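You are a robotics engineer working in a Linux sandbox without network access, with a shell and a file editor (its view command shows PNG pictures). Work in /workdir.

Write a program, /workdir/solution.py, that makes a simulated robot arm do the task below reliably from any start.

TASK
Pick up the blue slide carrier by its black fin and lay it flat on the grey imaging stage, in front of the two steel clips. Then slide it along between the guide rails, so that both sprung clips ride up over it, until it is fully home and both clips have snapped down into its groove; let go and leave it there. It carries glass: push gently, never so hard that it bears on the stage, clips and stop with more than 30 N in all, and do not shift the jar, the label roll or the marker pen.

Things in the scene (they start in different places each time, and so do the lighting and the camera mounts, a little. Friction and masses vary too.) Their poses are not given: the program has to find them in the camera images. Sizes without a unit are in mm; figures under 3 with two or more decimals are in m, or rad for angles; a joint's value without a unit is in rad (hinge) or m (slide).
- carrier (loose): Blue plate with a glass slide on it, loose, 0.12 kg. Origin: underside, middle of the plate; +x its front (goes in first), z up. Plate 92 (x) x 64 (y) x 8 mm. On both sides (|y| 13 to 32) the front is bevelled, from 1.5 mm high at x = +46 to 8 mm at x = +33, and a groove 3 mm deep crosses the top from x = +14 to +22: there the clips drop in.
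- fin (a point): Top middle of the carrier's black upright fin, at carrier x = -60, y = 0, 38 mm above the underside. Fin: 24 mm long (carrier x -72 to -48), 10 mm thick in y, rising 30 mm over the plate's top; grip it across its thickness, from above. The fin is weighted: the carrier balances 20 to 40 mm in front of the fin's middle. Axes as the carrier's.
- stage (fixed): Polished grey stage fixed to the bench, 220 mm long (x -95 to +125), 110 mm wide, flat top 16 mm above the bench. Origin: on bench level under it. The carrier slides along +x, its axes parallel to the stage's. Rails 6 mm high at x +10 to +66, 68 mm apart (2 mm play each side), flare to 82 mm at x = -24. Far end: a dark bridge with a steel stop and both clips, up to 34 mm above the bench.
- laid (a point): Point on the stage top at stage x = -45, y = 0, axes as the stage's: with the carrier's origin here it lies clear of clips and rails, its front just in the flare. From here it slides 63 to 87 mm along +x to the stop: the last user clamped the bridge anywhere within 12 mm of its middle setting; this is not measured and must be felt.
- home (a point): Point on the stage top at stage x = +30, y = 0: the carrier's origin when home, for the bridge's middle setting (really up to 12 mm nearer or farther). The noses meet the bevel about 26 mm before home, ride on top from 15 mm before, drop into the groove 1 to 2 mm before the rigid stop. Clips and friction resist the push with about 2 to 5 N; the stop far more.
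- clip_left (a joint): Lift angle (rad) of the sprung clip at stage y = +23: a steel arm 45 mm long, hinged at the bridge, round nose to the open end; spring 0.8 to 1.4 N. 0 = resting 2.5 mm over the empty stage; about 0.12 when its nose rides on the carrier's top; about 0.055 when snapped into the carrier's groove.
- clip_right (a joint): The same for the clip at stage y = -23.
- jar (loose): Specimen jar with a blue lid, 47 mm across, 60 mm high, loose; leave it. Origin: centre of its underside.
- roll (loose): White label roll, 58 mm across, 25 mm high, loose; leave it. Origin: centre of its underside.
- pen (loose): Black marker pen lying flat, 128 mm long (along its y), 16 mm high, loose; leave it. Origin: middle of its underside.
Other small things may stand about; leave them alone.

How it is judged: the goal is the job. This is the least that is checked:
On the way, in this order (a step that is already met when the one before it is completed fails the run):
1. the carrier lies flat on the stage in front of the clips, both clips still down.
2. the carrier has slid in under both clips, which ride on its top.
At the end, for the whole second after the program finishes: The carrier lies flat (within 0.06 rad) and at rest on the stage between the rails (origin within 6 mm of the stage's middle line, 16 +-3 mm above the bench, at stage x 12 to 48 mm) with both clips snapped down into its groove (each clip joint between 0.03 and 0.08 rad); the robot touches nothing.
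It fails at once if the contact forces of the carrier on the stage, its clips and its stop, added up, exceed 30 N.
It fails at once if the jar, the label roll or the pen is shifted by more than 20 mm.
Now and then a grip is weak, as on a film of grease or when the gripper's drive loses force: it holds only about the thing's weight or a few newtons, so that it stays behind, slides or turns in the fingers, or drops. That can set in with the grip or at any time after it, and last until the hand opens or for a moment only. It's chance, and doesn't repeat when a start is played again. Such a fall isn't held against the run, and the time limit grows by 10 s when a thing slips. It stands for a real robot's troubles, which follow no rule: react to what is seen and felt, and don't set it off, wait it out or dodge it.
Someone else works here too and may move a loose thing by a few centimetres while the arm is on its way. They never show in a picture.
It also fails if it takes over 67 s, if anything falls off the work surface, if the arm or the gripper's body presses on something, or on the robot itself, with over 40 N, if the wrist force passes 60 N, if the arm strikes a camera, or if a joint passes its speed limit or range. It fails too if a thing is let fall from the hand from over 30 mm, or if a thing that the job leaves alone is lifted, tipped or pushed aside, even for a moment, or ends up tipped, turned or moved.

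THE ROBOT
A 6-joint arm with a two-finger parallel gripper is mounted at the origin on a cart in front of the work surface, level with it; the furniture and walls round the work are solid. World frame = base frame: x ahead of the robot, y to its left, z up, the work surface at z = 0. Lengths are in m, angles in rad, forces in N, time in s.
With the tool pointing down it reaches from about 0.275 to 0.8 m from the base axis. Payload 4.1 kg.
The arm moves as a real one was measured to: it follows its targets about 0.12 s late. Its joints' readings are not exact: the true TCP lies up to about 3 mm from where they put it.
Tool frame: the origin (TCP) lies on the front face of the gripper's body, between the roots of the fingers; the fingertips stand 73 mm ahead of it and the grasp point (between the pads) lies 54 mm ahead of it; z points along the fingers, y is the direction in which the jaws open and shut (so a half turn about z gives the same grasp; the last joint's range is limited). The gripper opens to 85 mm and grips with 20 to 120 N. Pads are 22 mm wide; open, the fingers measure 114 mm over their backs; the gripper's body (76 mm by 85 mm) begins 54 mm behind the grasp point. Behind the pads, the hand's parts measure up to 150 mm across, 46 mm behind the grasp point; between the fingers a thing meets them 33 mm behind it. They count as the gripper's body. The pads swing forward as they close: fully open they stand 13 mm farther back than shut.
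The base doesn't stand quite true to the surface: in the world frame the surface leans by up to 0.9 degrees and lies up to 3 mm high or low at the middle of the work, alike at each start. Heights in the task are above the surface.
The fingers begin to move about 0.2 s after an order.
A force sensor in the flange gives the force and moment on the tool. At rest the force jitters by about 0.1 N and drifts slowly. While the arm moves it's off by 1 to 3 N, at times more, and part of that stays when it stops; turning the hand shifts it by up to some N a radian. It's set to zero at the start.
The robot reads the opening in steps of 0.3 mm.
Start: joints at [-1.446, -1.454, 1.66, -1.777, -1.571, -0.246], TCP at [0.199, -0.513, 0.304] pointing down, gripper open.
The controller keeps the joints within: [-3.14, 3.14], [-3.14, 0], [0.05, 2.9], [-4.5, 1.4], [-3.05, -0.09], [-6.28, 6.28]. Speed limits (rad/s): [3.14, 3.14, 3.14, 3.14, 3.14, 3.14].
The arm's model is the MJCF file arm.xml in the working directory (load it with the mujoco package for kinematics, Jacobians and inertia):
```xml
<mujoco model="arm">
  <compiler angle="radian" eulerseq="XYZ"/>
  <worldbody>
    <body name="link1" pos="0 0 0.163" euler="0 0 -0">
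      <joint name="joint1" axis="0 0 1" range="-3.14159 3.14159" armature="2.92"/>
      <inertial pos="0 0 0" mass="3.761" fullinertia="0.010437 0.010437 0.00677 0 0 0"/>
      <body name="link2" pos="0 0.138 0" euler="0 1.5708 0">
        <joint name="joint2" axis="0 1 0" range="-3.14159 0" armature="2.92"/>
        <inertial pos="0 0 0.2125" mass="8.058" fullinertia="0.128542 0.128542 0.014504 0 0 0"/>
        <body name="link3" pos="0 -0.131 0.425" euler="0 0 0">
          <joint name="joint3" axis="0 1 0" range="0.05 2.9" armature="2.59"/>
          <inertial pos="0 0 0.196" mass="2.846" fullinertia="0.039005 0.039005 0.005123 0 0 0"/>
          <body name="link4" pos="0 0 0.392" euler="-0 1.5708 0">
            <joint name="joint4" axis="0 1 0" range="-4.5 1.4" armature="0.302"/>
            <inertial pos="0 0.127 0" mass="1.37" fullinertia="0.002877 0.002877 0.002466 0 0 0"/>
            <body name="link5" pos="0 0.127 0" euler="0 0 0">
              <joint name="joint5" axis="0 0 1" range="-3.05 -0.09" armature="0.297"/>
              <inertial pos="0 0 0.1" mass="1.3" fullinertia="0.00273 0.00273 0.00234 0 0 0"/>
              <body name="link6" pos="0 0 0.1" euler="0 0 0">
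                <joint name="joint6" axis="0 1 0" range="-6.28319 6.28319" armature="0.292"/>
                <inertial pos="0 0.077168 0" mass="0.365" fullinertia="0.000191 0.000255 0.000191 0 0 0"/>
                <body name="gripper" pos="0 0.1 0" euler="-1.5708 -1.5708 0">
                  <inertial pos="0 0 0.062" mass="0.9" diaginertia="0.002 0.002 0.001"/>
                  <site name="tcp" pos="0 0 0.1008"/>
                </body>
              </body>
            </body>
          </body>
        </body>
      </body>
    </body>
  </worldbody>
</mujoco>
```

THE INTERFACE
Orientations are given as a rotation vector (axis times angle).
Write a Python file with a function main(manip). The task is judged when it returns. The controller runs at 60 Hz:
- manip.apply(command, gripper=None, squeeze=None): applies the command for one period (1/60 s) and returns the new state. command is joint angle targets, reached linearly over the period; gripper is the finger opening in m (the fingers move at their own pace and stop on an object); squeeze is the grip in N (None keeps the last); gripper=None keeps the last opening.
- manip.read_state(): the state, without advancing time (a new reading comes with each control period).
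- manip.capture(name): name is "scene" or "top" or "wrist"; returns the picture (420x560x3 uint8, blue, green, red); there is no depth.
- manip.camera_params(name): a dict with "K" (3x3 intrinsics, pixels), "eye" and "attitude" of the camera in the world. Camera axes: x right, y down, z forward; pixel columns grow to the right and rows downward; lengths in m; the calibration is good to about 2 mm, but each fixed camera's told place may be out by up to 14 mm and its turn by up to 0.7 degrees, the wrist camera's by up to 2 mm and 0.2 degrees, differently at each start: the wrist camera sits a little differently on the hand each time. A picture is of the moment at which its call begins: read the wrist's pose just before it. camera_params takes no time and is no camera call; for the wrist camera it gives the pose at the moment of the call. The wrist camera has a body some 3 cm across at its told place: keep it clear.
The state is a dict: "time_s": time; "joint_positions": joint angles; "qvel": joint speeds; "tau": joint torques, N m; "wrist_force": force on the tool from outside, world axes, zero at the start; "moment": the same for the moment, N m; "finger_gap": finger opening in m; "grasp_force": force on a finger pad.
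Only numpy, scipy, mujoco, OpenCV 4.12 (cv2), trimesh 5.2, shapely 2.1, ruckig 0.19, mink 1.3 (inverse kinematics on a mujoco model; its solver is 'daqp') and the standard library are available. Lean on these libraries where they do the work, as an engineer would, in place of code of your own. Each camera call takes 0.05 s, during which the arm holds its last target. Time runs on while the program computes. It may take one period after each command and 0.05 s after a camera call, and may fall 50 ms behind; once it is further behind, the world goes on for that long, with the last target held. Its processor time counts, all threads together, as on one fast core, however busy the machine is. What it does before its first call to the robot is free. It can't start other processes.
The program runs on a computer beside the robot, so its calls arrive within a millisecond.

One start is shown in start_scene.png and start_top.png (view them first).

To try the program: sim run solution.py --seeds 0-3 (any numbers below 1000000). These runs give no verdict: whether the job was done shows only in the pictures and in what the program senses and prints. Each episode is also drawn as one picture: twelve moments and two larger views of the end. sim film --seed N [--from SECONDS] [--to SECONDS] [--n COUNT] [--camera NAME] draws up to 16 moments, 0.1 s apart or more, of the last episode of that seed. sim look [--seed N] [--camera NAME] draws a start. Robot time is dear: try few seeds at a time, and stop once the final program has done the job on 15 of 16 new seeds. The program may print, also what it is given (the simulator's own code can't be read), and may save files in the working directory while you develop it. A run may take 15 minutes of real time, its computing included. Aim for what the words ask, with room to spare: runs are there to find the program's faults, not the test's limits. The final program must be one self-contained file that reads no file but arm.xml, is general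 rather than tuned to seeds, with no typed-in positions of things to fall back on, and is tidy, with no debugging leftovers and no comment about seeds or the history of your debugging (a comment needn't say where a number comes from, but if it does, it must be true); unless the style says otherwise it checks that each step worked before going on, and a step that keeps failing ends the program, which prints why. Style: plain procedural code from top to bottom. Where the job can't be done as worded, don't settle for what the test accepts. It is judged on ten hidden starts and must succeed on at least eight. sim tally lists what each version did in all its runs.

View /workdir/start_scene.png

View /workdir/start_top.png

```bash
cd /workdir; ls -la; cat arm.xml | head -5; sim --help; sim run --help; sim look --help; sim film --help; nproc; python -V
```

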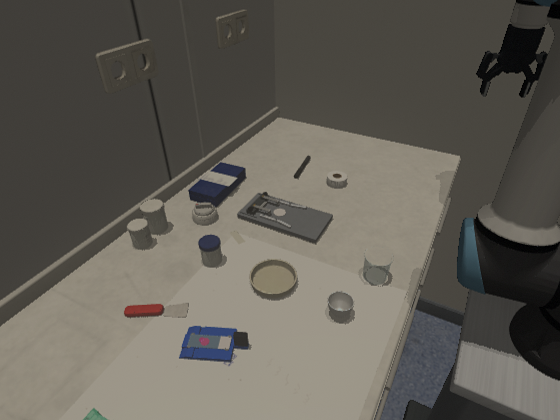

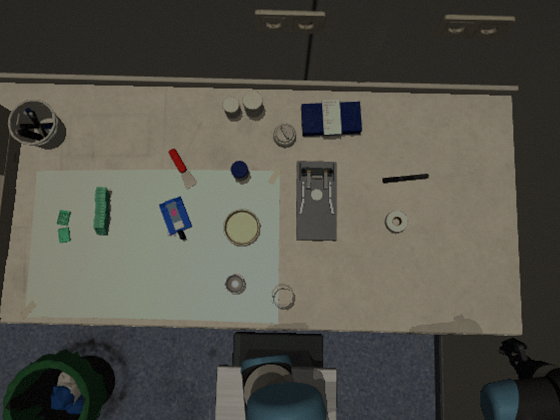

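```text
total 588
drwxr-xr-x  3 agent agent   4096 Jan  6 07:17 .
drwxr-xr-x 23 root  root    4096 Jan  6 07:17 ..
-rw-r--r--  1 agent agent   1908 Jan  1  1970 arm.xml
drwxr-xr-x  2 agent agent   4096 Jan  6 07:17 pics
-rw-r--r--  1 agent agent 248864 Jan  1  1970 start_scene.png
-rw-r--r--  1 agent agent 333562 Jan  1  1970 start_top.png
<mujoco model="arm">
  <compiler angle="radian" eulerseq="XYZ"/>
  <worldbody>
    <body name="link1" pos="0 0 0.163" euler="0 0 -0">
      <joint name="joint1" axis="0 0 1" range="-3.14159 3.14159" armature="2.92"/>
usage: sim [-h] {run,look,film,tally} ...

positional arguments:
  {run,look,film,tally}

options:
  -h, --help            show this help message and exit
usage: sim run [-h] [--seeds SEEDS] [--film] program

positional arguments:
  program

options:
  -h, --help     show this help message and exit
  --seeds SEEDS
  --film
usage: sim look [-h] [--seed SEED] [--camera CAMERA]

options:
  -h, --help       show this help message and exit
  --seed SEED
  --camera CAMERA
usage: sim film [-h] [--seed SEED] [--from START] [--to STOP] [--n N]
                [--camera CAMERA]

options:
  -h, --help       show this help message and exit
  --seed SEED
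  --from START
  --to STOP
  --n N
  --camera CAMERA
4
Python 3.13.15
```

```bash
cd /workdir; for s in 1 2 3 4 5 6; do sim look --seed $s --camera top; done; sim look --seed 1 --camera wrist; sim look --seed 1; ls pics; sim tally
```

```text
picture: /workdir/pics/look_1.png
picture: /workdir/pics/look_2.png
picture: /workdir/pics/look_3.png
picture: /workdir/pics/look_4.png
picture: /workdir/pics/look_5.png
picture: /workdir/pics/look_6.png
picture: /workdir/pics/look_7.png
picture: /workdir/pics/look_8.png
look_1.png
look_2.png
look_3.png
look_4.png
look_5.png
look_6.png
look_7.png
look_8.png
no runs yet
```

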